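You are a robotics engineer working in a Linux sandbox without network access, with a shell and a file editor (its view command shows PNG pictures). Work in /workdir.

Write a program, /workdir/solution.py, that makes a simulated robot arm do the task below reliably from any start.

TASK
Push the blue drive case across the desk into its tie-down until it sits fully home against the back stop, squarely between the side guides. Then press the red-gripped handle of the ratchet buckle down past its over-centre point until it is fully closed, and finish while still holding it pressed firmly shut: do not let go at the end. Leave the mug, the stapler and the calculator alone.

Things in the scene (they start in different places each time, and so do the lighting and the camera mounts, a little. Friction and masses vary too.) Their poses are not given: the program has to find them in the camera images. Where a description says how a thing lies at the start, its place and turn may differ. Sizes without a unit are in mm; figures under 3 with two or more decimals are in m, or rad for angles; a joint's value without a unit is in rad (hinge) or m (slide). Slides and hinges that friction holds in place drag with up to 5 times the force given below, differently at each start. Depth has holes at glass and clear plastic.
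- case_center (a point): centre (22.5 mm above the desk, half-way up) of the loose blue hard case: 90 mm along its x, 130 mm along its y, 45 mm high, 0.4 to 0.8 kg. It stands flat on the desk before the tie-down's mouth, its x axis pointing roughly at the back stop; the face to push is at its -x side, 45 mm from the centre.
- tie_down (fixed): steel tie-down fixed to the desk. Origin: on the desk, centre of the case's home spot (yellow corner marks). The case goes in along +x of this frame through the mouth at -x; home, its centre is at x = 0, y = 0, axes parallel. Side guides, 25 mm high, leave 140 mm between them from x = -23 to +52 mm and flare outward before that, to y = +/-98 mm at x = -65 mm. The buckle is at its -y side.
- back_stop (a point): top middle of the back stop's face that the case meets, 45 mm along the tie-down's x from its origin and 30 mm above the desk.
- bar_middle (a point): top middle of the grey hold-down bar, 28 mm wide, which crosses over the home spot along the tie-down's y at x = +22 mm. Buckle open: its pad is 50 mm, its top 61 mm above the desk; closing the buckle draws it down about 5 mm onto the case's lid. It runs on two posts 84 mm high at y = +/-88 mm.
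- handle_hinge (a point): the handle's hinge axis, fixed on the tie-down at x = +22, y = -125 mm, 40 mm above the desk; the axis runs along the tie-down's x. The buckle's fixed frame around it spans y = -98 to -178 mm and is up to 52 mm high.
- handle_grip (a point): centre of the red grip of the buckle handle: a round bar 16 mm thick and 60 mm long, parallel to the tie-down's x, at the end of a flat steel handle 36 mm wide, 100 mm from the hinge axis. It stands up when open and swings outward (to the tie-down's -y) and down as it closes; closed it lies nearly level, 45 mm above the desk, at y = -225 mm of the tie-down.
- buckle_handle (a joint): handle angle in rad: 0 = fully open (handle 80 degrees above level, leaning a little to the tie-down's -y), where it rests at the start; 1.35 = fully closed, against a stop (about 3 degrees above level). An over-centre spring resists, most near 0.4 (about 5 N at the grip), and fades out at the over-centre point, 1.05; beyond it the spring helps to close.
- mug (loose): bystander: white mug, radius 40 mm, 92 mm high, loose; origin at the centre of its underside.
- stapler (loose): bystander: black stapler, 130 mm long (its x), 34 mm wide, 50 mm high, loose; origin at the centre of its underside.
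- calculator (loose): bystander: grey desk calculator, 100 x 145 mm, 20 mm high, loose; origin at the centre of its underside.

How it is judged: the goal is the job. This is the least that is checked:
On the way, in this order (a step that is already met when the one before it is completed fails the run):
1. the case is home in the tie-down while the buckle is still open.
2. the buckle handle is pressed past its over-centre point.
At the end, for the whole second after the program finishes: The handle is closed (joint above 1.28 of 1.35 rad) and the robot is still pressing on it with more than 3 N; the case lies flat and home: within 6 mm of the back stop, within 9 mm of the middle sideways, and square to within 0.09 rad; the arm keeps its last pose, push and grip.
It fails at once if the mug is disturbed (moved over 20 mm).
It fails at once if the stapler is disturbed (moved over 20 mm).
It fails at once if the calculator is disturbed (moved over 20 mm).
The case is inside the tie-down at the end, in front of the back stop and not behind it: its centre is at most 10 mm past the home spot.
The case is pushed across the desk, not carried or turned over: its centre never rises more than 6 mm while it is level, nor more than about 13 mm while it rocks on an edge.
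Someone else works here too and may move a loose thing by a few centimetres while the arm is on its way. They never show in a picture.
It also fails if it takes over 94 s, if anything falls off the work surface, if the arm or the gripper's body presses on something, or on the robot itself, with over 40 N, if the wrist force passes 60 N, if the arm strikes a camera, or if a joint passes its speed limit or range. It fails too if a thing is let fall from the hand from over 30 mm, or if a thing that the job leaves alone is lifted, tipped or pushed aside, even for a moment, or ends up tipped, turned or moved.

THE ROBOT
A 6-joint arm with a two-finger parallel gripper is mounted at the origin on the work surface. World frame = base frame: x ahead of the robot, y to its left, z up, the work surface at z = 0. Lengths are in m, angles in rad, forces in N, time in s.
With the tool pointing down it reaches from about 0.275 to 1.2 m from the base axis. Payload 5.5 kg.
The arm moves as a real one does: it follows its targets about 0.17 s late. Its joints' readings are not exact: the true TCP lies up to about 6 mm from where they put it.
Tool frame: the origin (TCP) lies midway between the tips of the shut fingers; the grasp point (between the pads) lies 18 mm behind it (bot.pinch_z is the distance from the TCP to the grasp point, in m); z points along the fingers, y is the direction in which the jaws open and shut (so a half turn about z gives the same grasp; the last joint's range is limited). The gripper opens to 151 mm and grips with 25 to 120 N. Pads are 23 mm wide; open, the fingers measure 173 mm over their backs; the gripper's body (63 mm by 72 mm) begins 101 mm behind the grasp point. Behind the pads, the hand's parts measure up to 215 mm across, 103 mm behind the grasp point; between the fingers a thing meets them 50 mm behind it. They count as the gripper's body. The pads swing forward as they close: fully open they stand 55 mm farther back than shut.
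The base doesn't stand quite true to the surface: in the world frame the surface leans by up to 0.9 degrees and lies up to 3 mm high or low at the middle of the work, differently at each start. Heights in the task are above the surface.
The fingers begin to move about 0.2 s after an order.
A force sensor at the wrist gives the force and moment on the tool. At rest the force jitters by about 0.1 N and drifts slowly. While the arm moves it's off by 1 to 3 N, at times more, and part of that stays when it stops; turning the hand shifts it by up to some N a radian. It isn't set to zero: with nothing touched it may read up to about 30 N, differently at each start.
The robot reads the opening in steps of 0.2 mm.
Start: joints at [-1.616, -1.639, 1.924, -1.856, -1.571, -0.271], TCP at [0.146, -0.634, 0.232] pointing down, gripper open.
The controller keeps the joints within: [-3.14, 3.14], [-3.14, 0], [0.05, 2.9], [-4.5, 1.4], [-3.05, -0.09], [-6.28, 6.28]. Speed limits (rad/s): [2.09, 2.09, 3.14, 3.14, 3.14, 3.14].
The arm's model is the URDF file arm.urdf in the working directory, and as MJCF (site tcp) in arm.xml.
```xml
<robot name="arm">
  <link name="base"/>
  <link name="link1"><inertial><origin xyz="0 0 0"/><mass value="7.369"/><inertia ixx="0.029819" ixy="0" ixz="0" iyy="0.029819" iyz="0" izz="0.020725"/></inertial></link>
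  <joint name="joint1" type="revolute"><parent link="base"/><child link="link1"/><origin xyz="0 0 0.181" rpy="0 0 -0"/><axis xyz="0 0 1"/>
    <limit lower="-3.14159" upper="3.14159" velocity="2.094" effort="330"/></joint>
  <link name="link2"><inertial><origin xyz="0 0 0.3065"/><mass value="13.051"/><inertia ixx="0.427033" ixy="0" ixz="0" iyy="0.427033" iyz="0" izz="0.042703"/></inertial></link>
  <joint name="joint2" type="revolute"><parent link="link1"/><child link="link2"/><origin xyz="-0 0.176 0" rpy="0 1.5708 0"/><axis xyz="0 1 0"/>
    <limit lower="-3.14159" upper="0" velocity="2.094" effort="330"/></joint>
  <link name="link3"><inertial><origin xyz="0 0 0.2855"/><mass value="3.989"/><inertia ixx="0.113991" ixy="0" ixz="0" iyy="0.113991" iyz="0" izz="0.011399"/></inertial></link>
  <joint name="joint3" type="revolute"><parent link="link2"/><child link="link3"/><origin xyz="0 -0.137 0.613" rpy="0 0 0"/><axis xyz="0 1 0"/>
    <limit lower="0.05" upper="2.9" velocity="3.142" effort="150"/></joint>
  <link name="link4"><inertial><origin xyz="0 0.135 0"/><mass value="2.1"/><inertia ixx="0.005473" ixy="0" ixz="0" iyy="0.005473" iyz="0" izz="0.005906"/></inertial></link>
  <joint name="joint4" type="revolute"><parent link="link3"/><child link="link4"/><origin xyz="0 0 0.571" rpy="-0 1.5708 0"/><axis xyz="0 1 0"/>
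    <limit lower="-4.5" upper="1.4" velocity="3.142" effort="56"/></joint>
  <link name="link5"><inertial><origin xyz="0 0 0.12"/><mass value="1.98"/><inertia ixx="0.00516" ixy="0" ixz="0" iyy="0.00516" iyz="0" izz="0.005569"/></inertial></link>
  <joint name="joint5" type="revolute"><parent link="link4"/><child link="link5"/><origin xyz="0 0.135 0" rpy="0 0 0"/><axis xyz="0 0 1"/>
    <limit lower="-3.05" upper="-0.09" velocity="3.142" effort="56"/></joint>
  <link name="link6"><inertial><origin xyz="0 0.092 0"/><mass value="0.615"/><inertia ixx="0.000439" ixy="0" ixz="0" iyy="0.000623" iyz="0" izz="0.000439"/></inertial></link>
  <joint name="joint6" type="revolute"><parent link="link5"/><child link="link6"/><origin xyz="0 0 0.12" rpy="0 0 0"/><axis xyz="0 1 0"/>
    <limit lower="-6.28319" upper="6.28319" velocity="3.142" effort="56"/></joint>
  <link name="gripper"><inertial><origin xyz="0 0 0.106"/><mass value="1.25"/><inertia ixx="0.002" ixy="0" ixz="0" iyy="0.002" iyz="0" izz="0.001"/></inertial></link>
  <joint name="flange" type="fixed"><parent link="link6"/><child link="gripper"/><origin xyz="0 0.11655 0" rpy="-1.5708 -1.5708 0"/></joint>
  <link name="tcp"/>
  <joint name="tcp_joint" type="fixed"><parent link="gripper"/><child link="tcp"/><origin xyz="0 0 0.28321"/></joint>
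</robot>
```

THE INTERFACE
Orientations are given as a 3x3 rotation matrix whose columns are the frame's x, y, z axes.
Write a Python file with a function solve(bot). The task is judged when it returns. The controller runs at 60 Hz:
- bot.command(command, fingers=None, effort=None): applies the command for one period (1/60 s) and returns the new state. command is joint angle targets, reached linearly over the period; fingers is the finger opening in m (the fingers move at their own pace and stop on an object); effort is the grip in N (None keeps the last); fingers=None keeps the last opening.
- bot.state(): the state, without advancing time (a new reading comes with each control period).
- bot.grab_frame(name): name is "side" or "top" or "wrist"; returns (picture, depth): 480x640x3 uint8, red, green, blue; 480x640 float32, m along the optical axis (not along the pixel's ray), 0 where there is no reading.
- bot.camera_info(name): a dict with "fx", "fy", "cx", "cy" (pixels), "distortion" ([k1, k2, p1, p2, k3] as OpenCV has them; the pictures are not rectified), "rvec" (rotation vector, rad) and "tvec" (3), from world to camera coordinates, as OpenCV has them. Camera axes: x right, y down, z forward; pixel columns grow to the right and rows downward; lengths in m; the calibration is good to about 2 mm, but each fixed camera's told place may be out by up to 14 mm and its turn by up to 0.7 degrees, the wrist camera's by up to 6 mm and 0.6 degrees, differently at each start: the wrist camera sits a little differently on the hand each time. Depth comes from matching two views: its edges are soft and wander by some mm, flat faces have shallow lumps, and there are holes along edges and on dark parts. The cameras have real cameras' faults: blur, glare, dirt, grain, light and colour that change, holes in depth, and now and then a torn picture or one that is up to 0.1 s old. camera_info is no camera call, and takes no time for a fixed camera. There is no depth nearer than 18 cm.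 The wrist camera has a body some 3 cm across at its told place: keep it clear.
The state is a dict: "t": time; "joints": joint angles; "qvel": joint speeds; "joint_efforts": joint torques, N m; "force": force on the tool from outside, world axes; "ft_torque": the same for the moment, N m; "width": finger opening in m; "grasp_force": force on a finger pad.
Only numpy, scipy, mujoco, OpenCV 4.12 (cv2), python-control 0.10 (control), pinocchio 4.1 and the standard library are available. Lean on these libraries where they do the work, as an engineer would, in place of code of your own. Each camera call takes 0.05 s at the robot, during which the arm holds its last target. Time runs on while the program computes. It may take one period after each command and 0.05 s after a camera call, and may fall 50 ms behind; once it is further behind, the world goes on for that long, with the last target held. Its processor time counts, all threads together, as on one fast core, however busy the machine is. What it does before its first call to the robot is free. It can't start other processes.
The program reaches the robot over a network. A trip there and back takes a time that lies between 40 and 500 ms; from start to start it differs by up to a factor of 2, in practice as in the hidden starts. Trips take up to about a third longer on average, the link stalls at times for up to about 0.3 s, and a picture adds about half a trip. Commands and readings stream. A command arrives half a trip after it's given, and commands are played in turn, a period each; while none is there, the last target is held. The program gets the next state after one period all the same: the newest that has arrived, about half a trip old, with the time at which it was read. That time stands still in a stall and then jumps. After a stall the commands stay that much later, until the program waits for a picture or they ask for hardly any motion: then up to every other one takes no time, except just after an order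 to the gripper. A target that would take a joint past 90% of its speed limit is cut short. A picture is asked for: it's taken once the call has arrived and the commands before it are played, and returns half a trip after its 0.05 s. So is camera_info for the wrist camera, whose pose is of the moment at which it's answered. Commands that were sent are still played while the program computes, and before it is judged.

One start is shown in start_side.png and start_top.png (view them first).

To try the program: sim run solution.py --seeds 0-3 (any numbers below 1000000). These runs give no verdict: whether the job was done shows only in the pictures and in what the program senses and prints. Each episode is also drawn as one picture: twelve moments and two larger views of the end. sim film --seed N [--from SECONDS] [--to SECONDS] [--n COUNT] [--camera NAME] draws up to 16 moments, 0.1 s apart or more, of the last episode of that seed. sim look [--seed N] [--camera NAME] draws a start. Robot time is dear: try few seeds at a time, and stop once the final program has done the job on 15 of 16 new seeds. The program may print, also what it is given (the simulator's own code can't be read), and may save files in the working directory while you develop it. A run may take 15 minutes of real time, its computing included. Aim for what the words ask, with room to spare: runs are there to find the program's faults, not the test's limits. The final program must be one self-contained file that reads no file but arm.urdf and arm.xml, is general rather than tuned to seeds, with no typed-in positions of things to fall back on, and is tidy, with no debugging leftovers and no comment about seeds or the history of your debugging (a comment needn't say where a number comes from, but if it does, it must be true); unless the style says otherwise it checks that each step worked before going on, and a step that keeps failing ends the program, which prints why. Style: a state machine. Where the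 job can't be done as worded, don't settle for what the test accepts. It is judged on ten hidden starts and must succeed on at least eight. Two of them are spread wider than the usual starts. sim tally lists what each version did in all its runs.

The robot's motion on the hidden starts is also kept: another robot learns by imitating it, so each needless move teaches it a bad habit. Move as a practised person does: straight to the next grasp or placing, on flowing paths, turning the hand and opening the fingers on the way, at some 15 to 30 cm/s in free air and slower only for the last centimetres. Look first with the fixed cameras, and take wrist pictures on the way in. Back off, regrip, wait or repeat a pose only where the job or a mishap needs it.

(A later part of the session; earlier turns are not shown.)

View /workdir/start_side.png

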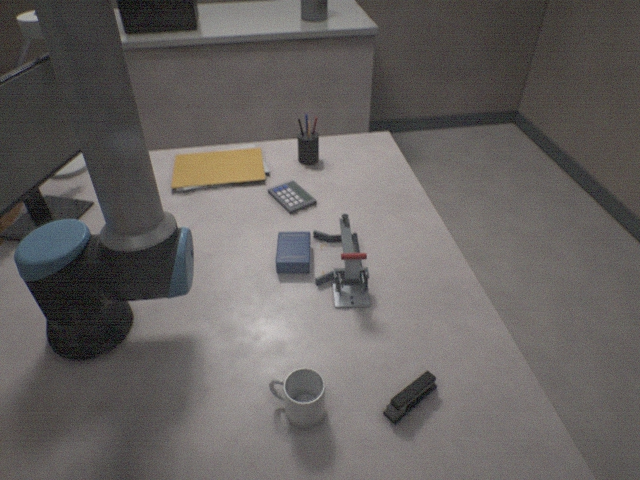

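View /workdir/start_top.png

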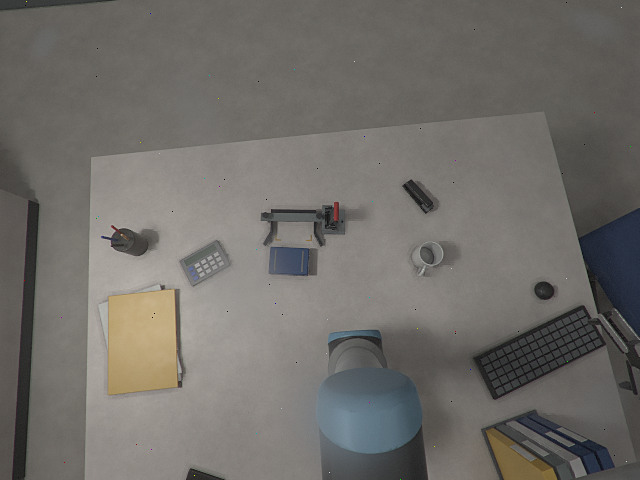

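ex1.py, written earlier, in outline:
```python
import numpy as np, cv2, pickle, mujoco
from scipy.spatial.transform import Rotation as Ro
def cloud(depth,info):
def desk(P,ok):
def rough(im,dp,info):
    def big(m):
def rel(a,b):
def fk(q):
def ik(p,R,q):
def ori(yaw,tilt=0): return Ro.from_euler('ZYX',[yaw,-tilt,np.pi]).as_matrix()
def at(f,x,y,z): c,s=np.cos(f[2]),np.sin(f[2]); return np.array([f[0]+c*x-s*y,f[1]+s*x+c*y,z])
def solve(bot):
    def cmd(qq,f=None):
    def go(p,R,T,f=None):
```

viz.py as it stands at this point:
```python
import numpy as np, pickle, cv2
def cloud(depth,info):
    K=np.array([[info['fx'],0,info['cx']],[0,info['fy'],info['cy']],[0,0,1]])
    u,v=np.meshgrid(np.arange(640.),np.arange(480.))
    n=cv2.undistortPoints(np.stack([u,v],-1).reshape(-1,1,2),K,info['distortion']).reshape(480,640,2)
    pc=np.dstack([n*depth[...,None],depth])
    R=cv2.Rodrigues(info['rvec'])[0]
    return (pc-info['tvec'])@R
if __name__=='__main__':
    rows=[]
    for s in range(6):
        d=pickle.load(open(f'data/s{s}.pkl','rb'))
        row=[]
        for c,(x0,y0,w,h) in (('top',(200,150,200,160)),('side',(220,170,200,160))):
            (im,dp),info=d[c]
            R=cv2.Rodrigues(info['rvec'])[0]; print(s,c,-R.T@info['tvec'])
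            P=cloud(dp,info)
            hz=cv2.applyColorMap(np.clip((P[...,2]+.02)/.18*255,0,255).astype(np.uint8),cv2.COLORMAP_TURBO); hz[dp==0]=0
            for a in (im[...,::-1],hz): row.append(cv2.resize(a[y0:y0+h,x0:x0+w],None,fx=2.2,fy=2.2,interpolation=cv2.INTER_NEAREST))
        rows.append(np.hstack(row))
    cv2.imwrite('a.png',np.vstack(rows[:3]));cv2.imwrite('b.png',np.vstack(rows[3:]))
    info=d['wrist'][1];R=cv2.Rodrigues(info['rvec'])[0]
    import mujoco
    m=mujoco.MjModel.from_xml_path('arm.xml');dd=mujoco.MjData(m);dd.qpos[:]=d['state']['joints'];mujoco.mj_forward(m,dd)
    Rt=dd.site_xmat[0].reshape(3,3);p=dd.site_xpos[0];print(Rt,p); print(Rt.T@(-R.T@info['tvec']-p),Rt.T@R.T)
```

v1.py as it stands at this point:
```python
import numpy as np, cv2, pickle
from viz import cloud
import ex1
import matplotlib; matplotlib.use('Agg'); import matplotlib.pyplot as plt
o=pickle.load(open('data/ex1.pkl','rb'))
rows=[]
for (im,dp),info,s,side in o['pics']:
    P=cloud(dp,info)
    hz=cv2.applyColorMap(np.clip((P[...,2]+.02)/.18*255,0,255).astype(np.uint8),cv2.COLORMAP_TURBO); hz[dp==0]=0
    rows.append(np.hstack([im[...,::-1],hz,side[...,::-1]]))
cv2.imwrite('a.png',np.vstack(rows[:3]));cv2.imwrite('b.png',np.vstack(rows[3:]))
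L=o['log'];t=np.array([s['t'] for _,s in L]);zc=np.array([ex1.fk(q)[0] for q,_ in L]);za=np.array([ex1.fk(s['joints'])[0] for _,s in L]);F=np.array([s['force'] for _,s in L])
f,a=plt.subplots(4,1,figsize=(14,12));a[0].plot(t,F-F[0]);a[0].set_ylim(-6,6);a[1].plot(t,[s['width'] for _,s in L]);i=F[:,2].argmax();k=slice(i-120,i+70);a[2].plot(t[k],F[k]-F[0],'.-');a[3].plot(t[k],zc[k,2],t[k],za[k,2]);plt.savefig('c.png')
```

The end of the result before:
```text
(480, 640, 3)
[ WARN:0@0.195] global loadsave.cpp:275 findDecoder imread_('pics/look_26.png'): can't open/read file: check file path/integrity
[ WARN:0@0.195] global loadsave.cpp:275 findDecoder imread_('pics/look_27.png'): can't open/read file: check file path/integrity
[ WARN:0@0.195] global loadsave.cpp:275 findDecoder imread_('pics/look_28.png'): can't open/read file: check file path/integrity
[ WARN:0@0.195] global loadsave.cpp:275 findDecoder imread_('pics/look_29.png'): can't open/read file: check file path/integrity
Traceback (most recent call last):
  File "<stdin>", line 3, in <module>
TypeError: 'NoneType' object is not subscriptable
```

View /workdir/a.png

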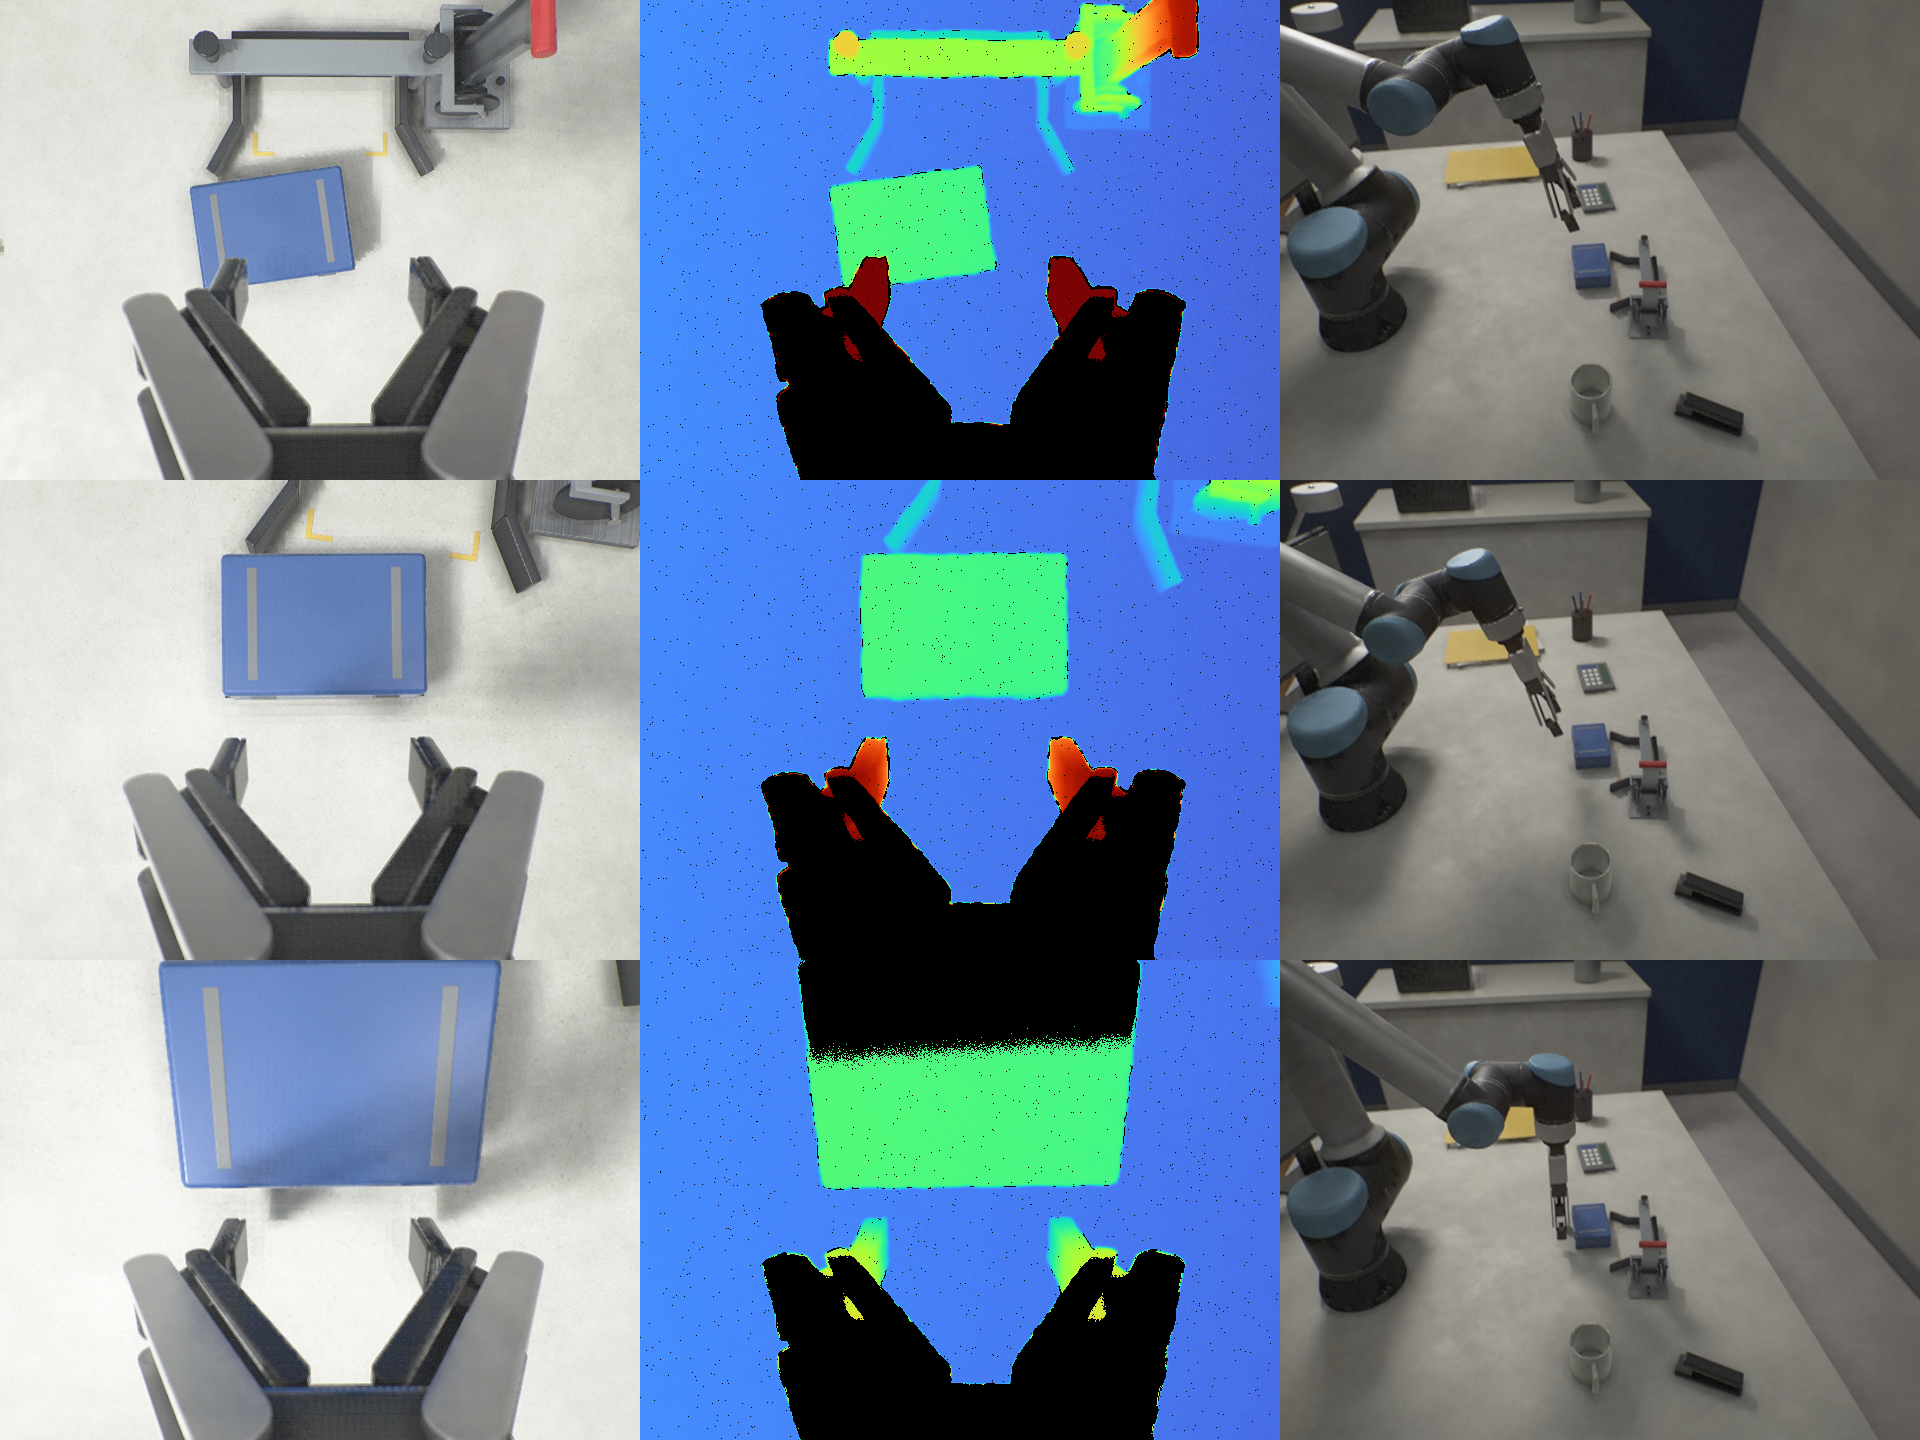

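```bash
cd /workdir; ls pics; python - <<'E'
import cv2,numpy as np
I=[cv2.imread(f'pics/look_{s}.png') for s in range(6,26)];print(I[0].shape)
I=[cv2.putText(cv2.resize(i[140:350,150:490],None,fx=1.3,fy=1.3),str(6+k),(5,25),0,.8,(0,0,255),2) for k,i in enumerate(I)]
cv2.imwrite('a.png',np.vstack([np.hstack(I[i:i+4]) for i in range(0,20,4)]))
E
sim look --seed 26 --camera top
```

View /workdir/a.png

```text
film_7_0.png
look_1.png
look_10.png
look_11.png
look_12.png
look_13.png
look_14.png
look_15.png
look_16.png
look_17.png
look_18.png
look_19.png
look_2.png
look_20.png
look_21.png
look_22.png
look_23.png
look_24.png
look_25.png
look_3.png
look_4.png
look_5.png
look_6.png
look_7.png
look_8.png
look_9.png
(480, 640, 3)
picture: /workdir/pics/look_26.png
```

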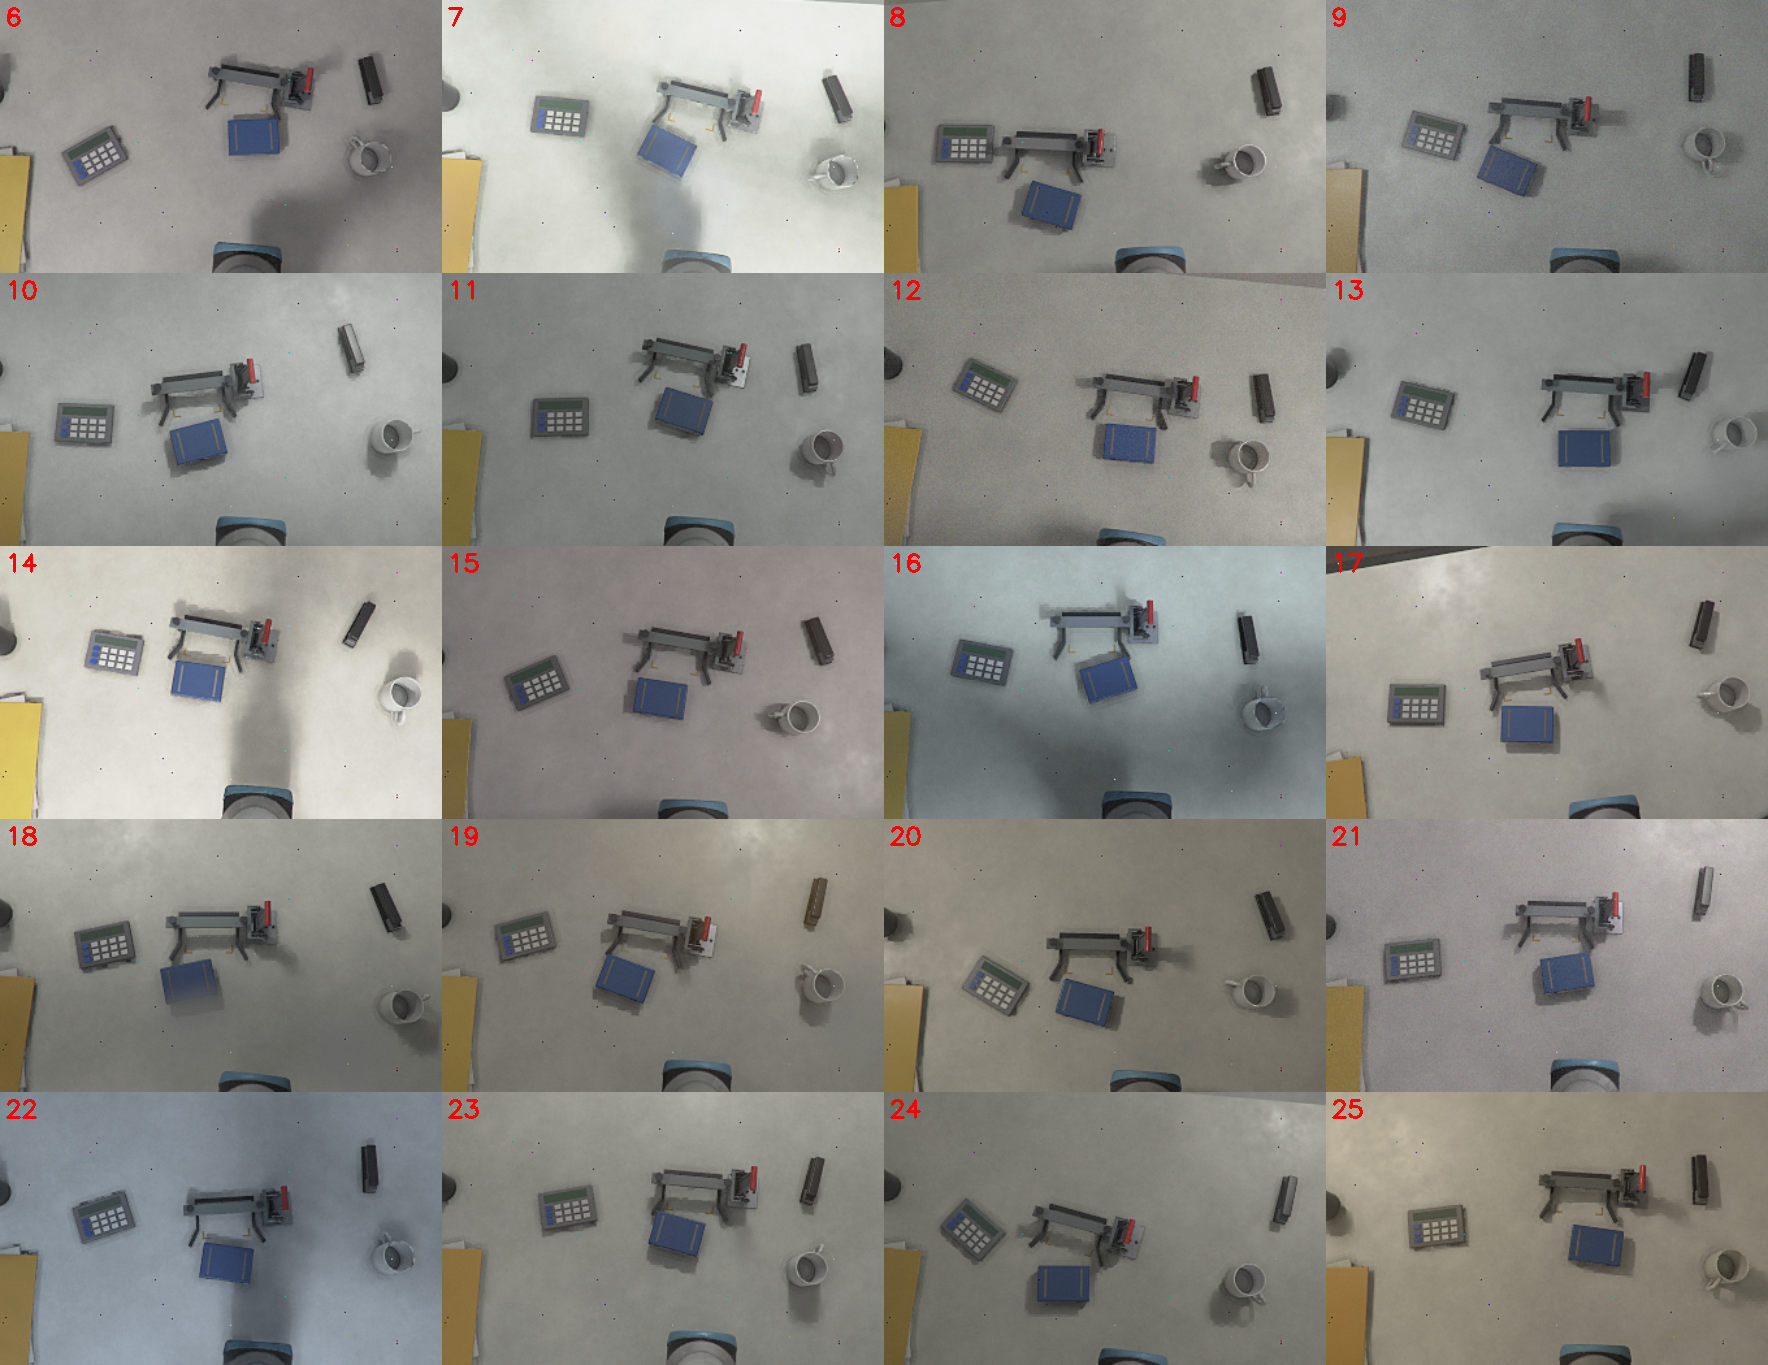

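```bash
cd /workdir; cat > solution.py <<'E'
"""Push the drive case home into its tie-down, then press the buckle shut and hold it.

A state machine: SURVEY -> APPROACH -> [NUDGE] -> LINE_UP -> PUSH -> INSPECT -> PRESS -> HOLD.
Planar poses are (x, y, yaw).  Hand poses are (x, y, z, yaw, tilt) of the TCP in the
tie-down's frame, the tilt leaning the fingers forward.  Units are m, rad, N and s.
"""
import os
from collections import Counter

import cv2
import mujoco
import numpy as np
from scipy.interpolate import BSpline
from scipy.optimize import least_squares
from scipy.spatial.transform import Rotation

DT = 1 / 60
MAX_TRIES = 4                       # visits to one state before giving up

# Case, tie-down and buckle
CASE_HALF = np.array([0.045, 0.065])
CASE_TOP, GUIDE_TOP, BAR_TOP, POST_TOP = 0.045, 0.025, 0.061, 0.084
BAR_X, BAR_HALF, POST_Y = 0.022, 0.014, 0.088
GUIDE_X, GUIDE_Y = [-0.065, -0.023], [0.098, 0.070]     # mouth and throat of the guides
GUIDE_HALF = 0.003                                      # half a guide's thickness
HINGE_Y, HINGE_Z, HANDLE_LENGTH, GRIP_RADIUS = -0.125, 0.040, 0.100, 0.008
OPEN_ANGLE = np.radians(80)                             # the handle's angle above level
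SHUT_ANGLE = OPEN_ANGLE - 1.35

# Hand
PAD_HALF, FINGER_THICK, FINGER_LINK = 0.0115, 0.011, 0.080
PUSH_OPENING = 0.080
PUSH_HEIGHT, NUDGE_HEIGHT, CLEAR_HEIGHT = 0.020, 0.028, 0.062   # of the fingertips
STANDOFF = 0.018                    # gap between fingers and case before a push

# Motion and force
FREE_SPEED, NEAR_SPEED, PUSH_SPEED, PRESS_SPEED = 0.28, 0.15, 0.05, 0.08
ACCELERATION = 0.6
TURN_RADIUS = 0.2                   # a turn of 1 rad counts as this much travel
BUMP_FORCE, SEAT_FORCE, HOLD_FORCE = 25.0, 12.0, 15.0


class Abort(Exception):
    """The job cannot go on; the message says why."""


# ---------------------------------------------------------------- geometry

def rot2(angle):
    c, s = np.cos(angle), np.sin(angle)
    return np.array([[c, -s], [s, c]])


def to_local(pose, xy):
    return (xy - pose[:2]) @ rot2(pose[2])


def from_local(pose, xy):
    return np.asarray(xy) @ rot2(pose[2]).T + pose[:2]


def wrap(angle, period=2 * np.pi):
    return (angle + period / 2) % period - period / 2


def relative(frame, pose):
    """The case's pose in a frame, its x axis taken to point forward."""
    return np.r_[to_local(frame, pose[:2]), wrap(pose[2] - frame[2], np.pi)]


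def case_distance(xy):
    """Signed distance from points in the case's frame to its outline."""
    d = np.abs(xy) - CASE_HALF
    return np.linalg.norm(np.maximum(d, 0), axis=-1) + np.minimum(d.max(-1), 0)


def tip_retreat(opening):
    """How far the fingertips stand behind the TCP."""
    return FINGER_LINK - np.sqrt(FINGER_LINK ** 2 - (opening / 2) ** 2)


def curve(*controls):
    """A smooth path from the first pose to the last, rounding those between."""
    degree = min(2, len(controls) - 1)
    knots = np.r_[[0] * degree, np.linspace(0, 1, len(controls) - degree + 1), [1] * degree]
    return BSpline(knots, np.array(controls), degree)(np.linspace(0, 1, 120))


class Frame:
    """A frame lying on the desk plane z = a x + b y + c, at a planar pose."""

    def __init__(self, plane, pose):
        lean = Rotation.from_rotvec([plane[1], -plane[0], 0])
        self.R = (lean * Rotation.from_euler("z", pose[2])).as_matrix()
        self.origin = lean.apply([pose[0], pose[1], 0]) + [0, 0, plane[2]]
        self.pose = pose

    def local(self, points):
        return (points - self.origin) @ self.R

    def to_world(self, hand):
        turn = Rotation.from_euler("ZYX", [hand[3], -hand[4], np.pi]).as_matrix()
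        return self.origin + self.R @ hand[:3], self.R @ turn

    def to_hand(self, position, R):
        yaw, pitch, _ = Rotation.from_matrix(self.R.T @ R).as_euler("ZYX")
        return np.r_[self.local(position), yaw, -pitch]


# ---------------------------------------------------------------- perception

class Camera:
    """Pixel rays (at unit depth) and pose of a camera, as told by camera_info."""

    def __init__(self, info, stride=1):
        K = np.array([[info["fx"], 0, info["cx"]], [0, info["fy"], info["cy"]], [0, 0, 1]])
        u, v = cv2.initUndistortRectifyMap(np.eye(3), None, None, np.eye(3), (640, 480), cv2.CV_32FC1)
        pixels = np.dstack([u, v])[::stride, ::stride]
        flat = cv2.undistortPoints(pixels.reshape(-1, 1, 2), K, np.asarray(info["distortion"]))
        self.rays = np.dstack([flat.reshape(pixels.shape), np.ones(pixels.shape[:2], np.float32)])
        self.stride = stride
        self.R = cv2.Rodrigues(np.asarray(info["rvec"], float))[0].T
        self.position = -self.R @ info["tvec"]

    def points(self, depth, R, position):
        scaled = self.rays * depth[::self.stride, ::self.stride, None]
        return cv2.transform(scaled, np.c_[R, position])


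class View:
    """One picture, as points over the desk plane found in it."""

    def __init__(self, camera, picture, depth, R, position):
        step = camera.stride
        self.valid = depth[::step, ::step] > 0
        world = camera.points(depth, R, position)
        self.plane = self.fit_desk(world[::6, ::6][self.valid[::6, ::6]])
        desk = Frame(self.plane, np.zeros(3))
        points = cv2.transform(world, np.c_[desk.R.T, -desk.origin @ desk.R])
        self.xy, self.height = points[..., :2], np.where(self.valid, points[..., 2], np.nan)
        self.eye = desk.local(position)
        colour = cv2.blur(picture, (3, 3))[::step, ::step].astype(np.float32)
        on_desk = self.near(0, 0.005)[::6, ::6]
        desk_colour = np.median(colour[::6, ::6][on_desk], axis=0) + 1
        red, green, blue = cv2.split(colour / desk_colour)
        self.blue = blue > 1.2 * red + 0.02
        self.red = red > 1.4 * np.maximum(green, blue) + 0.02

    @staticmethod
    def fit_desk(points):
        points = points[np.abs(points[:, 2]) < 0.04].astype(float)
        if len(points) < 100:
            raise Abort("the desk does not show in the depth picture")
        A = np.c_[points[:, :2], np.ones(len(points))]
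        plane = np.array([0, 0, np.percentile(points[:, 2], 35)])
        for band in (0.015, 0.008, 0.005, 0.003):
            keep = np.abs(A @ plane - points[:, 2]) < band
            plane = np.linalg.lstsq(A[keep], points[keep, 2], rcond=None)[0]
        return plane

    def near(self, height, band):
        return np.abs(self.height - height) < band

    def level(self, height):
        """Points on upward faces at this height, without the thin fringes at edges."""
        mask = self.near(height, 0.0035).astype(np.uint8)
        return self.xy[cv2.morphologyEx(mask, cv2.MORPH_OPEN, np.ones((2, 2), np.uint8), anchor=(0, 0)) > 0]


def blobs(mask, least):
    """Connected parts of a mask, largest first."""
    _, labels, stats, _ = cv2.connectedComponentsWithStats(mask.astype(np.uint8))
    order = 1 + np.argsort(-stats[1:, cv2.CC_STAT_AREA])
    return [labels == i for i in order[:6] if stats[i, cv2.CC_STAT_AREA] >= least]


def thin(points, most):
    return points[::len(points) // most + 1]


def spot_tie_down(view):
    """Rough pose of the tie-down: a red grip with a bar leading away from it."""
    grip_y = HINGE_Y - HANDLE_LENGTH * np.cos(OPEN_ANGLE)
    grip_z = HINGE_Z + HANDLE_LENGTH * np.sin(OPEN_ANGLE)
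    bar = view.xy[view.near(BAR_TOP, 0.009)]
    best, best_score = None, 0.6
    for blob in blobs(view.red & view.near(grip_z, 0.025), 10):
        grip = view.xy[blob].mean(0)
        around = bar[np.linalg.norm(bar - grip, axis=1) < 0.26]
        for yaw in np.radians(np.arange(-90, 90, 1.5)):
            pose = np.r_[grip - rot2(yaw) @ [BAR_X, grip_y], yaw]
            x, y = to_local(pose, around).T
            inside = (np.abs(x - BAR_X) < BAR_HALF) & (np.abs(y) < 0.08)
            cells = np.unique(np.floor(np.c_[x - BAR_X, y][inside] / [0.007, 0.01]) @ [100, 1])
            if len(cells) / 64 > best_score:
                best, best_score = pose, len(cells) / 64
    return best


def spot_case(view, around):
    """Rough pose of the case: the blue lid near a given point."""
    lid = view.blue & view.near(CASE_TOP, 0.010) & (np.linalg.norm(view.xy - around, axis=2) < 0.35)
    lid = cv2.morphologyEx(lid.astype(np.uint8), cv2.MORPH_CLOSE, np.ones((5, 5), np.uint8)) > 0
    for blob in blobs(lid, 150):
        centre, size, angle = cv2.minAreaRect(view.xy[blob & view.near(CASE_TOP, 0.010)] * 1000)
        if 0.09 < max(size) / 1000 < 0.15 and 0.03 < min(size) / 1000 < 0.11:
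            yaw = np.radians(angle) + (np.pi / 2 if size[0] > size[1] else 0)
            return np.r_[np.array(centre) / 1000, wrap(yaw, np.pi)]
    return None


def fit_case(view, pose):
    """Fit the case's outline to the depth edges around its lid; None if they do not match."""
    cut = 0.031                     # above the guides, below the lid
    kernel = np.ones((3, 3), np.uint8)
    low = cv2.morphologyEx((view.height < cut).astype(np.uint8), cv2.MORPH_CLOSE, kernel)
    edge = (view.height >= cut) & (view.height < CASE_TOP + 0.004) & (cv2.dilate(low, kernel) > 0)
    edge &= cv2.dilate(view.blue.astype(np.uint8), kernel, iterations=2) > 0
    edge &= cv2.dilate((view.height > CASE_TOP + 0.009).astype(np.uint8), kernel, iterations=3) == 0
    points = np.c_[view.xy[edge], view.height[edge]]
    points = thin(points[np.abs(case_distance(to_local(pose, points[:, :2]))) < 0.04], 500)
    if len(points) < 60:
        return None
    rays = points - view.eye
    ends = [view.eye[:2] + rays[:, :2] * (z - view.eye[2]) / rays[:, 2:] for z in (cut, CASE_TOP)]

    def miss(p):
        """How far each edge's ray passes from the case, p[3] being the edges' blur."""
        return np.minimum(*[case_distance(to_local(p, end)) for end in ends]) - p[3]

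    p = np.r_[pose, 0]
    for scale in (0.005, 0.001):
        p = least_squares(lambda p: np.r_[miss(p), 3 * p[3]], p, loss="cauchy", f_scale=scale,
                          x_scale=[1, 1, 15, 1], max_nfev=15).x
    good = np.abs(miss(p)) < 0.002
    on_sides = np.abs(to_local(p, ends[1][good])) > CASE_HALF - 0.004
    if good.mean() < 0.6 or abs(p[3]) > 0.003 or on_sides.sum(0).min() < 20:
        return None
    return p[:3]


def fit_tie_down(view, pose):
    """Fit the tie-down to the tops of its bar, posts and guides; None if they do not match."""
    def bar_miss(x, y):
        return x - BAR_X

    def guide_miss(x, y):
        slope = np.where(x < GUIDE_X[1], np.diff(GUIDE_Y) / np.diff(GUIDE_X), 0)
        return (np.abs(y) - GUIDE_Y[1] - slope * (x - GUIDE_X[1])) / np.hypot(1, slope) - GUIDE_HALF

    bar, guides, posts = (view.level(z) for z in (BAR_TOP, GUIDE_TOP, POST_TOP))
    for gate in (0.030, 0.012, 0.004):
        x, y = to_local(pose, bar).T
        on_bar = thin(bar[(np.abs(bar_miss(x, y)) < BAR_HALF + gate) & (np.abs(y) < 0.072)], 900)
        x, y = to_local(pose, guides).T
        on_guides = thin(guides[(np.abs(guide_miss(x, y)) < GUIDE_HALF + gate)
                                & (x > GUIDE_X[0] - gate / 2) & (x < BAR_X) & (y > -0.098 - gate / 2)], 300)
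        x, y = to_local(pose, posts).T
        on_posts = thin(posts[np.hypot(x - BAR_X, np.abs(y) - POST_Y) < 0.009 + gate / 2], 100)
        if len(on_bar) < 150 or len(on_guides) + len(on_posts) < 40:
            return None

        def miss(p):
            return np.r_[bar_miss(*to_local(p, on_bar).T), guide_miss(*to_local(p, on_guides).T),
                         np.abs(to_local(p, on_posts)[:, 1]) - POST_Y]

        pose = least_squares(miss, pose, loss="huber", f_scale=BAR_HALF, x_scale=[1, 1, 15], max_nfev=10).x
    width = np.ptp(np.percentile(to_local(pose, on_bar)[:, 0], [2, 98]))
    return pose if abs(width - 2 * BAR_HALF) < 0.006 else None


def finger_offset(points, opening):
    """Where the fingers' front faces appear in the tool frame, less where they are."""
    x, y, z = points[np.abs(points[..., 2] + tip_retreat(opening) + 0.022) < 0.009].T
    middle = (opening + FINGER_THICK) / 2
    near = (np.abs(x - PAD_HALF) < 0.012) & (np.abs(np.abs(y) - middle) < 0.016)
    if near.sum() < 30:
        return None
    face = near & (x > np.percentile(x[near], 90) - 0.002)
    if min((y[face] > 0).sum(), (y[face] < 0).sum()) < 10:
        return None
    return np.array([np.median(x[face]) - PAD_HALF, np.percentile(y[face], [10, 90]).mean(), 0])


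# ---------------------------------------------------------------- planning

def guide_clearance(poses):
    """For each pose of the case, the least distance between it and the guides."""
    c, s = np.cos(poses[:, 2:]), np.sin(poses[:, 2:])
    side = np.array([1, -1])
    x = poses[:, :1] + c * CASE_HALF[0] - s * side * CASE_HALF[1]
    y = poses[:, 1:2] + s * CASE_HALF[0] + c * side * CASE_HALF[1]
    corner_gap = np.where(x > GUIDE_X[0], np.interp(x, GUIDE_X, GUIDE_Y) - side * y, np.inf)
    dx = np.repeat(GUIDE_X, 2) - poses[:, :1]
    dy = np.outer(GUIDE_Y, side).ravel() - poses[:, 1:2]
    guide_gap = case_distance(np.dstack([c * dx + s * dy, c * dy - s * dx]))
    return np.minimum(corner_gap.min(1), guide_gap.min(1))


def plan_push(case):
    """Poses along which two fingers can steer the case home, and whether they clear the guides.

    The case moves as one with the hand while the push leans less than friction allows
    and its line of action stays between the fingers.  Those two are the bounded controls.
    """
    lean_limit, offset_limit, gyration = 0.4, 0.034, 0.055
    steps, knots = 60, 6
    step = -case[0] / steps
    along = np.linspace(0, 1, steps)
    spread = np.array([np.interp(along, np.linspace(0, 0.85, knots + 1), row)
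                       for row in np.eye(knots + 1)[:knots]]).T

    def roll_out(controls):
        lean, offset = spread @ controls[:knots] * lean_limit, spread @ controls[knots:] * offset_limit
        turn = -(offset + CASE_HALF[0] * lean) / gyration ** 2
        yaw = case[2] + np.cumsum(turn * step)
        y = case[1] + np.cumsum(np.tan(yaw - turn * step / 2 + np.arctan(lean)) * step)
        return np.vstack([case, np.c_[case[0] * (1 - np.arange(1, steps + 1) / steps), y, yaw]])

    def cost(controls):
        poses = roll_out(controls)
        squeeze = np.maximum(0.005 - guide_clearance(poses), 0)
        return np.r_[1000 * squeeze, 3000 * poses[-1, 1], 300 * poses[-1, 2], controls]

    controls = least_squares(cost, np.zeros(2 * knots), bounds=(-1, 1), max_nfev=20, ftol=1e-3).x
    poses = roll_out(controls)
    least = min(0.003, guide_clearance(poses[:1])[0] - 0.0005)
    return poses, guide_clearance(poses).min() > least and abs(poses[-1, 2]) < 0.03


def plan_nudge(case):
    """A sideways shift of the case after which it can be steered home, or None."""
    goal = -0.02 * case[2]          # a turned case drifts along its own axis as it is straightened
    for heading in (0, 0.2, 0.4, 0.6):
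        shift = np.array([-abs(goal - case[1]) * np.tan(heading), goal - case[1]])
        x, y = shift @ rot2(case[2])
        poses = case + np.outer(np.linspace(0, 1, 20), np.r_[shift, 0])
        gaps = guide_clearance(poses)
        if abs(x) < 0.45 * abs(y) and gaps.min() > min(0.006, gaps[0] - 0.0005):
            return shift
    return np.array([0, goal - case[1]])


def behind(case, gap, height):
    """Hand pose with the open fingers square to the case's rear face."""
    xy = from_local(case, [-CASE_HALF[0] - PAD_HALF - gap, 0])
    return np.r_[xy, height - tip_retreat(PUSH_OPENING), case[2], 0]


def on_handle(angle):
    """Hand pose with the shut fingers touching the grip, the handle this far above level.

    The contact passes from the fingers' back, round their corner, to their flat end.
    """
    degrees = np.degrees(angle)
    normal = np.radians(np.interp(degrees, [25, 50, 72], [90, 45, 0]))
    overlap = np.interp(degrees, [70, 80], [0, 0.004])
    overhang = np.interp(degrees, [8, 30], [FINGER_THICK - 0.002, 0])
    out = HANDLE_LENGTH * np.cos(angle) - GRIP_RADIUS * np.cos(normal) - FINGER_THICK + overhang
    up = HANDLE_LENGTH * np.sin(angle) + GRIP_RADIUS * np.sin(normal) - overlap
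    return np.array([BAR_X, HINGE_Y - out, HINGE_Z + up, 0, 0])


# ---------------------------------------------------------------- motion

class Arm:
    """Cartesian moves in a frame on the desk, watched by the wrist force."""

    def __init__(self, bot):
        folder = os.path.dirname(os.path.abspath(globals().get("__file__", "")))
        path = "arm.xml" if os.path.exists("arm.xml") else os.path.join(folder, "arm.xml")
        self.model = mujoco.MjModel.from_xml_path(path)
        self.data = mujoco.MjData(self.model)
        self.bot = bot
        self.state = bot.state()
        self.target = np.array(self.state["joints"])
        self.zero = np.array(self.state["force"])
        self.frame = None
        self.opening = None

    def tcp(self, joints):
        self.data.qpos[:] = joints
        mujoco.mj_kinematics(self.model, self.data)
        return self.data.site_xpos[0].copy(), self.data.site_xmat[0].reshape(3, 3).copy()

    def joints_for(self, hand):
        position, R = self.frame.to_world(hand)
        joints, jacobian = self.target.copy(), np.zeros((6, 6))
        for _ in range(10):
            now, R_now = self.tcp(joints)
            error = np.r_[position - now, Rotation.from_matrix(R @ R_now.T).as_rotvec()]
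            if np.abs(error).max() < 1e-6:
                break
            mujoco.mj_comPos(self.model, self.data)
            mujoco.mj_jacSite(self.model, self.data, jacobian[:3], jacobian[3:], 0)
            joints += np.linalg.solve(jacobian, error)
        low, high = self.model.jnt_range.T
        if np.abs(error).max() > 1e-4 or np.any(joints < low) or np.any(joints > high):
            raise Abort("a pose is out of the arm's reach")
        return joints

    @property
    def goal(self):
        """The hand pose last commanded."""
        return self.frame.to_hand(*self.tcp(self.target))

    @property
    def hand(self):
        """The hand pose last measured."""
        return self.frame.to_hand(*self.tcp(self.state["joints"]))

    @property
    def force(self):
        return (self.state["force"] - self.zero) @ self.frame.R

    def step(self, hand=None):
        if hand is not None:
            self.target = self.joints_for(hand)
        self.state = self.bot.command(self.target, fingers=self.opening)

    def settle(self, tolerance=0.0015):
        """Wait for the arm and the fingers to arrive."""
        for _ in range(120):
            if (np.linalg.norm((self.goal - self.hand)[:3]) < tolerance
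                    and abs(self.state["width"] - self.opening) < 0.002):
                return
            self.step()

    def tare(self):
        self.zero = np.array(self.state["force"])

    def follow(self, *legs, opening=None, limit=BUMP_FORCE):
        """Run through (path, speed) legs without stopping; False if the hand meets too much force.

        An opening is given as (width, height): the fingers move once the hand is that high.
        """
        path = np.vstack([poses for poses, _ in legs])
        speed = np.concatenate([np.full(len(poses), v) for poses, v in legs])
        gaps = np.linalg.norm(np.diff(path, axis=0) * [1, 1, 1, TURN_RADIUS, TURN_RADIUS], axis=1) + 1e-9
        speed[[0, -1]] = 0
        for i in range(1, len(path)):
            speed[i] = min(speed[i], np.sqrt(speed[i - 1] ** 2 + 2 * ACCELERATION * gaps[i - 1]))
        for i in range(len(path) - 2, -1, -1):
            speed[i] = min(speed[i], np.sqrt(speed[i + 1] ** 2 + 2 * ACCELERATION * gaps[i]))
        times = np.r_[0, np.cumsum(2 * gaps / (speed[1:] + speed[:-1] + 1e-6))]
        ticks = np.arange(-4, times[-1] / DT + 9) * DT
        smooth = np.hanning(9) / np.hanning(9).sum()
        for hand in np.transpose([np.convolve(np.interp(ticks, times, c), smooth, "valid") for c in path.T]):
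            if opening is not None and hand[2] > opening[1]:
                self.opening = opening[0]
            self.step(hand)
            if np.linalg.norm(self.force) > limit:
                self.yield_to_force()
                return False
        return True

    def yield_to_force(self):
        """Drop the motion still under way and return to where the force was felt."""
        goal, felt = self.goal, self.hand
        felt[:3] += 0.0005 * self.force / np.linalg.norm(self.force)
        for share in np.linspace(0.25, 1, 4):
            self.step(goal + share * (felt - goal))
        self.settle()

    def feel(self, direction, force, reach, lead):
        """Edge along a direction until pressing with this force; False if nothing is met in reach.

        The arm is stiff and its readings are late, so the target is never more than
        `lead` ahead of the measured pose.  That bounds the force however late they are.
        """
        direction = np.r_[direction, 0, 0]
        start, travel = self.goal, 0.0
        for _ in range(round(12 / DT)):
            if -self.force @ direction[:3] > force:
                return True
            if np.linalg.norm(self.force) > BUMP_FORCE + 10:
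                self.yield_to_force()
                return False
            if travel > reach:
                return False
            room = (self.hand - start) @ direction + lead - travel
            travel += np.clip(room, 0, lead * DT / 0.3)
            self.step(start + travel * direction)
        return False


# ---------------------------------------------------------------- the job

class Job:
    """Each state does its step, checks it, and returns the next state."""

    def __init__(self, bot):
        self.bot = bot
        self.arm = Arm(bot)
        self.wrist = None           # the wrist camera, its pose in the tool frame
        self.case = None            # the case's pose in the tie-down's frame
        self.plan = None

    def run(self):
        state, visits = self.survey, Counter()
        while state is not None:
            visits[state.__name__] += 1
            if visits[state.__name__] > MAX_TRIES:
                raise Abort(f"{state.__name__} did not work in {MAX_TRIES} tries")
            state = state()

    def report(self, text):
        print(f"{self.arm.state['t']:5.1f} s  {text}")

    def report_case(self):
        x, y, yaw = self.case
        self.report(f"case at x {1000 * x:.1f} mm, y {1000 * y:.1f} mm, yaw {yaw:.3f} rad")

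    def travel(self, *legs, opening=None):
        if not self.arm.follow(*legs, opening=opening):
            raise Abort("the hand bumped into something on its way")

    def look(self, with_tie_down):
        """Measure the case, and the tie-down if asked, with the wrist camera."""
        arm, wrist = self.arm, self.wrist
        for _ in range(MAX_TRIES):
            arm.settle()
            picture, depth = self.bot.grab_frame("wrist")
            arm.step()
            arm.tare()
            offset = finger_offset(wrist.points(depth, wrist.R, wrist.position), arm.state["width"])
            if offset is not None:
                wrist.position = wrist.position - offset
            position, R = arm.tcp(arm.target)
            view = View(wrist, picture, depth, R @ wrist.R, position + R @ wrist.position)
            tie_down = fit_tie_down(view, arm.frame.pose) if with_tie_down else arm.frame.pose
            if tie_down is None:
                continue
            if with_tie_down:
                arm.frame = Frame(view.plane, tie_down)
            expected = np.r_[from_local(tie_down, self.case[:2]), tie_down[2] + self.case[2]]
            case = fit_case(view, expected)
            if case is None and (rough := spot_case(view, tie_down[:2])) is not None:
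                case = fit_case(view, rough)
            if case is not None:
                self.case = relative(tie_down, case)
                self.report_case()
                return
        raise Abort("the wrist camera cannot make out the " + ("tie-down" if tie_down is None else "case"))

    def choose_push(self, direct):
        """Plan the push home; go on to `direct` if it clears the guides, else nudge first."""
        self.plan, clear = plan_push(self.case)
        return direct if clear or self.case[0] > -0.075 else self.nudge

    def survey(self):
        """Find the tie-down and the case with the fixed cameras."""
        for name in ("top", "side"):
            camera = Camera(self.bot.camera_info(name), stride=1)
            view = View(camera, *self.bot.grab_frame(name), camera.R, camera.position)
            tie_down = spot_tie_down(view)
            case = None if tie_down is None else spot_case(view, tie_down[:2])
            if case is not None:
                self.arm.frame = Frame(view.plane, tie_down)
                self.case = relative(tie_down, case)
                self.report_case()
                position, R = self.arm.tcp(self.arm.target)
                self.wrist = wrist = Camera(self.bot.camera_info("wrist"), stride=2)
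                wrist.R, wrist.position = R.T @ wrist.R, R.T @ (wrist.position - position)
                return self.approach
        return self.survey

    def approach(self):
        """Swing in over the case, where the wrist camera sees it together with the tie-down."""
        over = np.array([-0.14, self.case[1] / 2, 0.20, 0, 0.33])
        self.travel((curve(self.arm.goal, over), FREE_SPEED), opening=(PUSH_OPENING, 0))
        self.look(with_tie_down=True)
        return self.choose_push(self.line_up)

    def nudge(self):
        """Push the case sideways, with the shut fingers, until it stands before the mouth."""
        case, shift = self.case, plan_nudge(self.case)
        x, y = shift @ rot2(case[2])
        side = -np.sign(y)
        aim = np.clip(-CASE_HALF[1] * x / abs(y), -0.028, 0.028)    # push through the centre

        def beside(gap, height):
            xy = from_local(case, [aim, side * (CASE_HALF[1] + FINGER_THICK + gap)])
            return np.r_[xy, height, case[2], 0]

        start, moved = self.arm.goal, np.r_[shift, 0, 0, 0]
        lifted = np.r_[start[:2], max(start[2], CLEAR_HEIGHT + 0.02), start[3:]]
        ready, touch = beside(STANDOFF, NUDGE_HEIGHT + 0.022), beside(0, NUDGE_HEIGHT)
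        self.arm.opening = 0.0
        self.travel((curve(start, lifted, beside(STANDOFF, CLEAR_HEIGHT + 0.04), ready), NEAR_SPEED),
                    (curve(ready, beside(STANDOFF, NUDGE_HEIGHT), touch), PUSH_SPEED))
        if self.arm.follow((curve(touch, touch + moved), PUSH_SPEED)):
            self.case = case + np.r_[shift, 0]
        else:
            self.report("the case met something on its way sideways")
        return self.line_up

    def line_up(self):
        """Bring the open fingers behind the case and take a last look at it."""
        start, end = self.arm.goal, behind(self.case, STANDOFF, CLEAR_HEIGHT)
        controls = [start, end]
        if start[2] < CASE_TOP:
            away = start[:2] - self.case[:2]
            freed = start + np.r_[0.01 * away / np.linalg.norm(away), 0.012, 0, 0]
            controls[1:1] = [freed, np.r_[freed[:2], CLEAR_HEIGHT + 0.015, freed[3:]]]
        self.travel((curve(*controls), NEAR_SPEED), opening=(PUSH_OPENING, CASE_TOP + 0.005))
        self.look(with_tie_down=False)
        return self.choose_push(self.push)

    def push(self):
        """Steer the case in between the guides and feel it meet the back stop."""
        arm, case, margin = self.arm, self.case, 0.004
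        poses = self.plan[self.plan[:, 0] < -margin]
        stroke = np.array([behind(pose, 0, PUSH_HEIGHT) for pose in [case, *poses]])
        dip = curve(arm.goal, behind(case, STANDOFF, CLEAR_HEIGHT), behind(case, STANDOFF, PUSH_HEIGHT), stroke[0])
        free = arm.follow((dip[:-20], NEAR_SPEED), (dip[-20:], PUSH_SPEED), (stroke, PUSH_SPEED))
        met = free and arm.feel([1, 0, 0], SEAT_FORCE, 3 * margin, lead=0.0007)
        short = behind(np.zeros(3), 0, PUSH_HEIGHT)[0] - arm.hand[0]
        self.case = np.array([-short, arm.hand[1], arm.hand[3]])
        self.report(f"push ended {1000 * short:.1f} mm short of home with {-arm.force[0]:.0f} N")
        return self.inspect if met and short < 0.008 else self.line_up

    def inspect(self):
        """Rise to the handle, shutting the fingers, and see that the case is home."""
        start, ready = self.arm.goal, on_handle(OPEN_ANGLE) + [0, 0.012, 0, 0, 0]
        freed = start + [-0.008, 0, 0.008, 0, 0]
        risen = np.r_[freed[:2], 0.10, 0, 0]
        self.travel((curve(start, freed, risen, ready + [-0.01, 0.04, 0, 0, 0], ready), FREE_SPEED),
                    opening=(0.0, 0.04))
        self.look(with_tie_down=True)
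        if np.all(np.abs(self.case) < [0.004, 0.008, 0.06]):
            return self.press
        self.report("the case is not home")
        return self.line_up

    def press(self):
        """Swing the handle outward and down, and feel it meet its stop."""
        arm, margin = self.arm, 0.008
        angles = np.linspace(OPEN_ANGLE, SHUT_ANGLE + margin / HANDLE_LENGTH, 60)
        arc = np.array([on_handle(angle) for angle in angles])
        free = arm.follow((curve(arm.goal, arc[0]), PUSH_SPEED), (arc, PRESS_SPEED), limit=BUMP_FORCE + 10)
        met = free and arm.feel([0, 0, -1], HOLD_FORCE, 2.5 * margin, lead=0.0007)
        high = arm.hand[2] - on_handle(SHUT_ANGLE)[2]
        self.report(f"press ended {1000 * high:.1f} mm above the shut height with {arm.force[2]:.0f} N")
        if met and high < 0.006:
            return self.hold
        raise Abort("the handle did not close")

    def hold(self):
        """Trim the press to its force and leave the arm there."""
        arm = self.arm
        for _ in range(60):
            arm.step()
        self.report(f"holding the handle shut with {arm.force[2]:.0f} N")
        return None


def solve(bot):
    try:
        Job(bot).run()
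    except Abort as reason:
        print("stopped:", reason)
E
cat > t1.py <<'E'
import pickle,time,numpy as np
from solution import *
np.set_printoptions(precision=4,suppress=True)
for s in range(6):
    d=pickle.load(open(f'data/s{s}.pkl','rb'))
    for c in('top','side'):
        t=time.time();cam=Camera(d[c][1]);v=View(cam,*d[c][0],cam.R,cam.position);t1=time.time();td=spot_tie_down(v);t2=time.time()
        cs=None if td is None else spot_case(v,td[:2]);print(s,c,td,None if cs is None else relative(td,cs),np.array([t1-t,t2-t1,time.time()-t2]))
o=pickle.load(open('data/ex1.pkl','rb'));import ex1
for (im,dp),info,s,_ in o['pics']:
    w=Camera(info,2);p,R=ex1.fk(s['joints']);t=time.time()
    off=finger_offset(w.points(dp,R.T@w.R,R.T@(w.position-p)),s['width'])
    v=View(w,im,dp,w.R,w.position-R@off);t1=time.time();td=fit_tie_down(v,o['tie']+[.01,-.02,.04]);t2=time.time();cs=fit_case(v,o['case']+[-.02,.02,.1]);t3=time.time()
    print(off,td,cs,spot_case(v,o['tie'][:2]),np.array([t1-t,t2-t1,t3-t2]))
for x in(-.115,-.135):
  print(x)
  for yaw in(-.4,-.3,-.2,-.1,0):
    t=time.time();print(yaw,''.join('#' if plan_push(np.array([x,y/1e3,yaw]))[1] else ('.' if guide_clearance(np.array([[x,y/1e3,yaw]]))[0]>0 else ' ') for y in range(-50,51,5)),(time.time()-t)/21)
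E
OMP_NUM_THREADS=1 python t1.py
```

```text
0 top [ 0.6664  0.0129 -0.2356] [-0.1178  0.0358  0.1682] [0.0652 0.0142 0.0259]
0 side [ 0.6503  0.0114 -0.2094] [-0.1173  0.0422  0.153 ] [0.0498 0.0137 0.0291]
1 top [0.56   0.0535 0.1833] [-0.1281 -0.0088 -0.0641] [0.0576 0.0212 0.0235]
1 side [0.5706 0.0255 0.1571] [-0.1271 -0.0084 -0.046 ] [0.0506 0.017  0.0178]
2 top [ 0.5792  0.1481 -0.1571] [-0.1195  0.0226 -0.2784] [0.0557 0.0137 0.02  ]
2 side [ 0.5801  0.1522 -0.1571] [-0.1215  0.0199 -0.273 ] [0.0516 0.0136 0.017 ]
3 top [ 0.5769 -0.07    0.    ] [-0.1349 -0.0131 -0.1687] [0.0481 0.0137 0.0213]
3 side [ 0.5807 -0.0622  0.0262] [-0.1333 -0.0043 -0.2152] [0.0502 0.0154 0.0167]
4 top [ 0.6343  0.0669 -0.1833] [-0.121  -0.0134 -0.1873] [0.0455 0.0217 0.0153]
4 side [ 0.6343  0.0614 -0.1571] [-0.1209 -0.0131 -0.1899] [0.0519 0.0132 0.0159]
5 top [ 0.6212  0.0283 -0.1309] [-0.1337 -0.0179 -0.2425] [0.0505 0.0142 0.0205]
5 side [ 0.6173  0.0261 -0.1047] [-0.1352 -0.014  -0.2461] [0.0481 0.0146 0.0187]
[-0.0042  0.0012  0.    ] [ 0.6582  0.0172 -0.1871] [ 0.5512  0.0777 -0.0479] [ 0.5518  0.0786 -0.0512] [0.0089 0.0219 0.0156]
[-0.004   0.0012  0.    ] None [ 0.5505  0.0773 -0.0473] [ 0.5517  0.0768 -0.0573] [0.0146 0.0019 0.0138]
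[-0.0042  0.0013  0.    ] None [ 0.5525  0.0762 -0.0539] [ 0.5407  0.0766 -0.0527] [0.0113 0.0009 0.0161]
[-0.0042  0.0013  0.    ] None [ 0.5529  0.0764 -0.0515] [ 0.5521  0.0761 -0.0566] [0.011  0.0015 0.0162]
[-0.0042  0.0012  0.    ] [ 0.6603  0.0147 -0.1912] [ 0.5533  0.0752 -0.0586] [ 0.5508  0.0771 -0.0429] [0.0108 0.0155 0.0137]
-0.115
-0.4 ..........########### 0.04582321076166062
-0.3 ........############# 0.03909105346316383
-0.2 .......############## 0.04291458356948126
-0.1 ......############### 0.030396382013956707
0 .....###########..... 0.03926131838843936
-0.135
-0.4 ........############# 0.047877232233683266
-0.3 ......############### 0.04025611423310779
-0.2 .....###############. 0.030483858925955638
-0.1 ...#################. 0.04020669346763974
0 ..#################.. 0.05302101089840844
```

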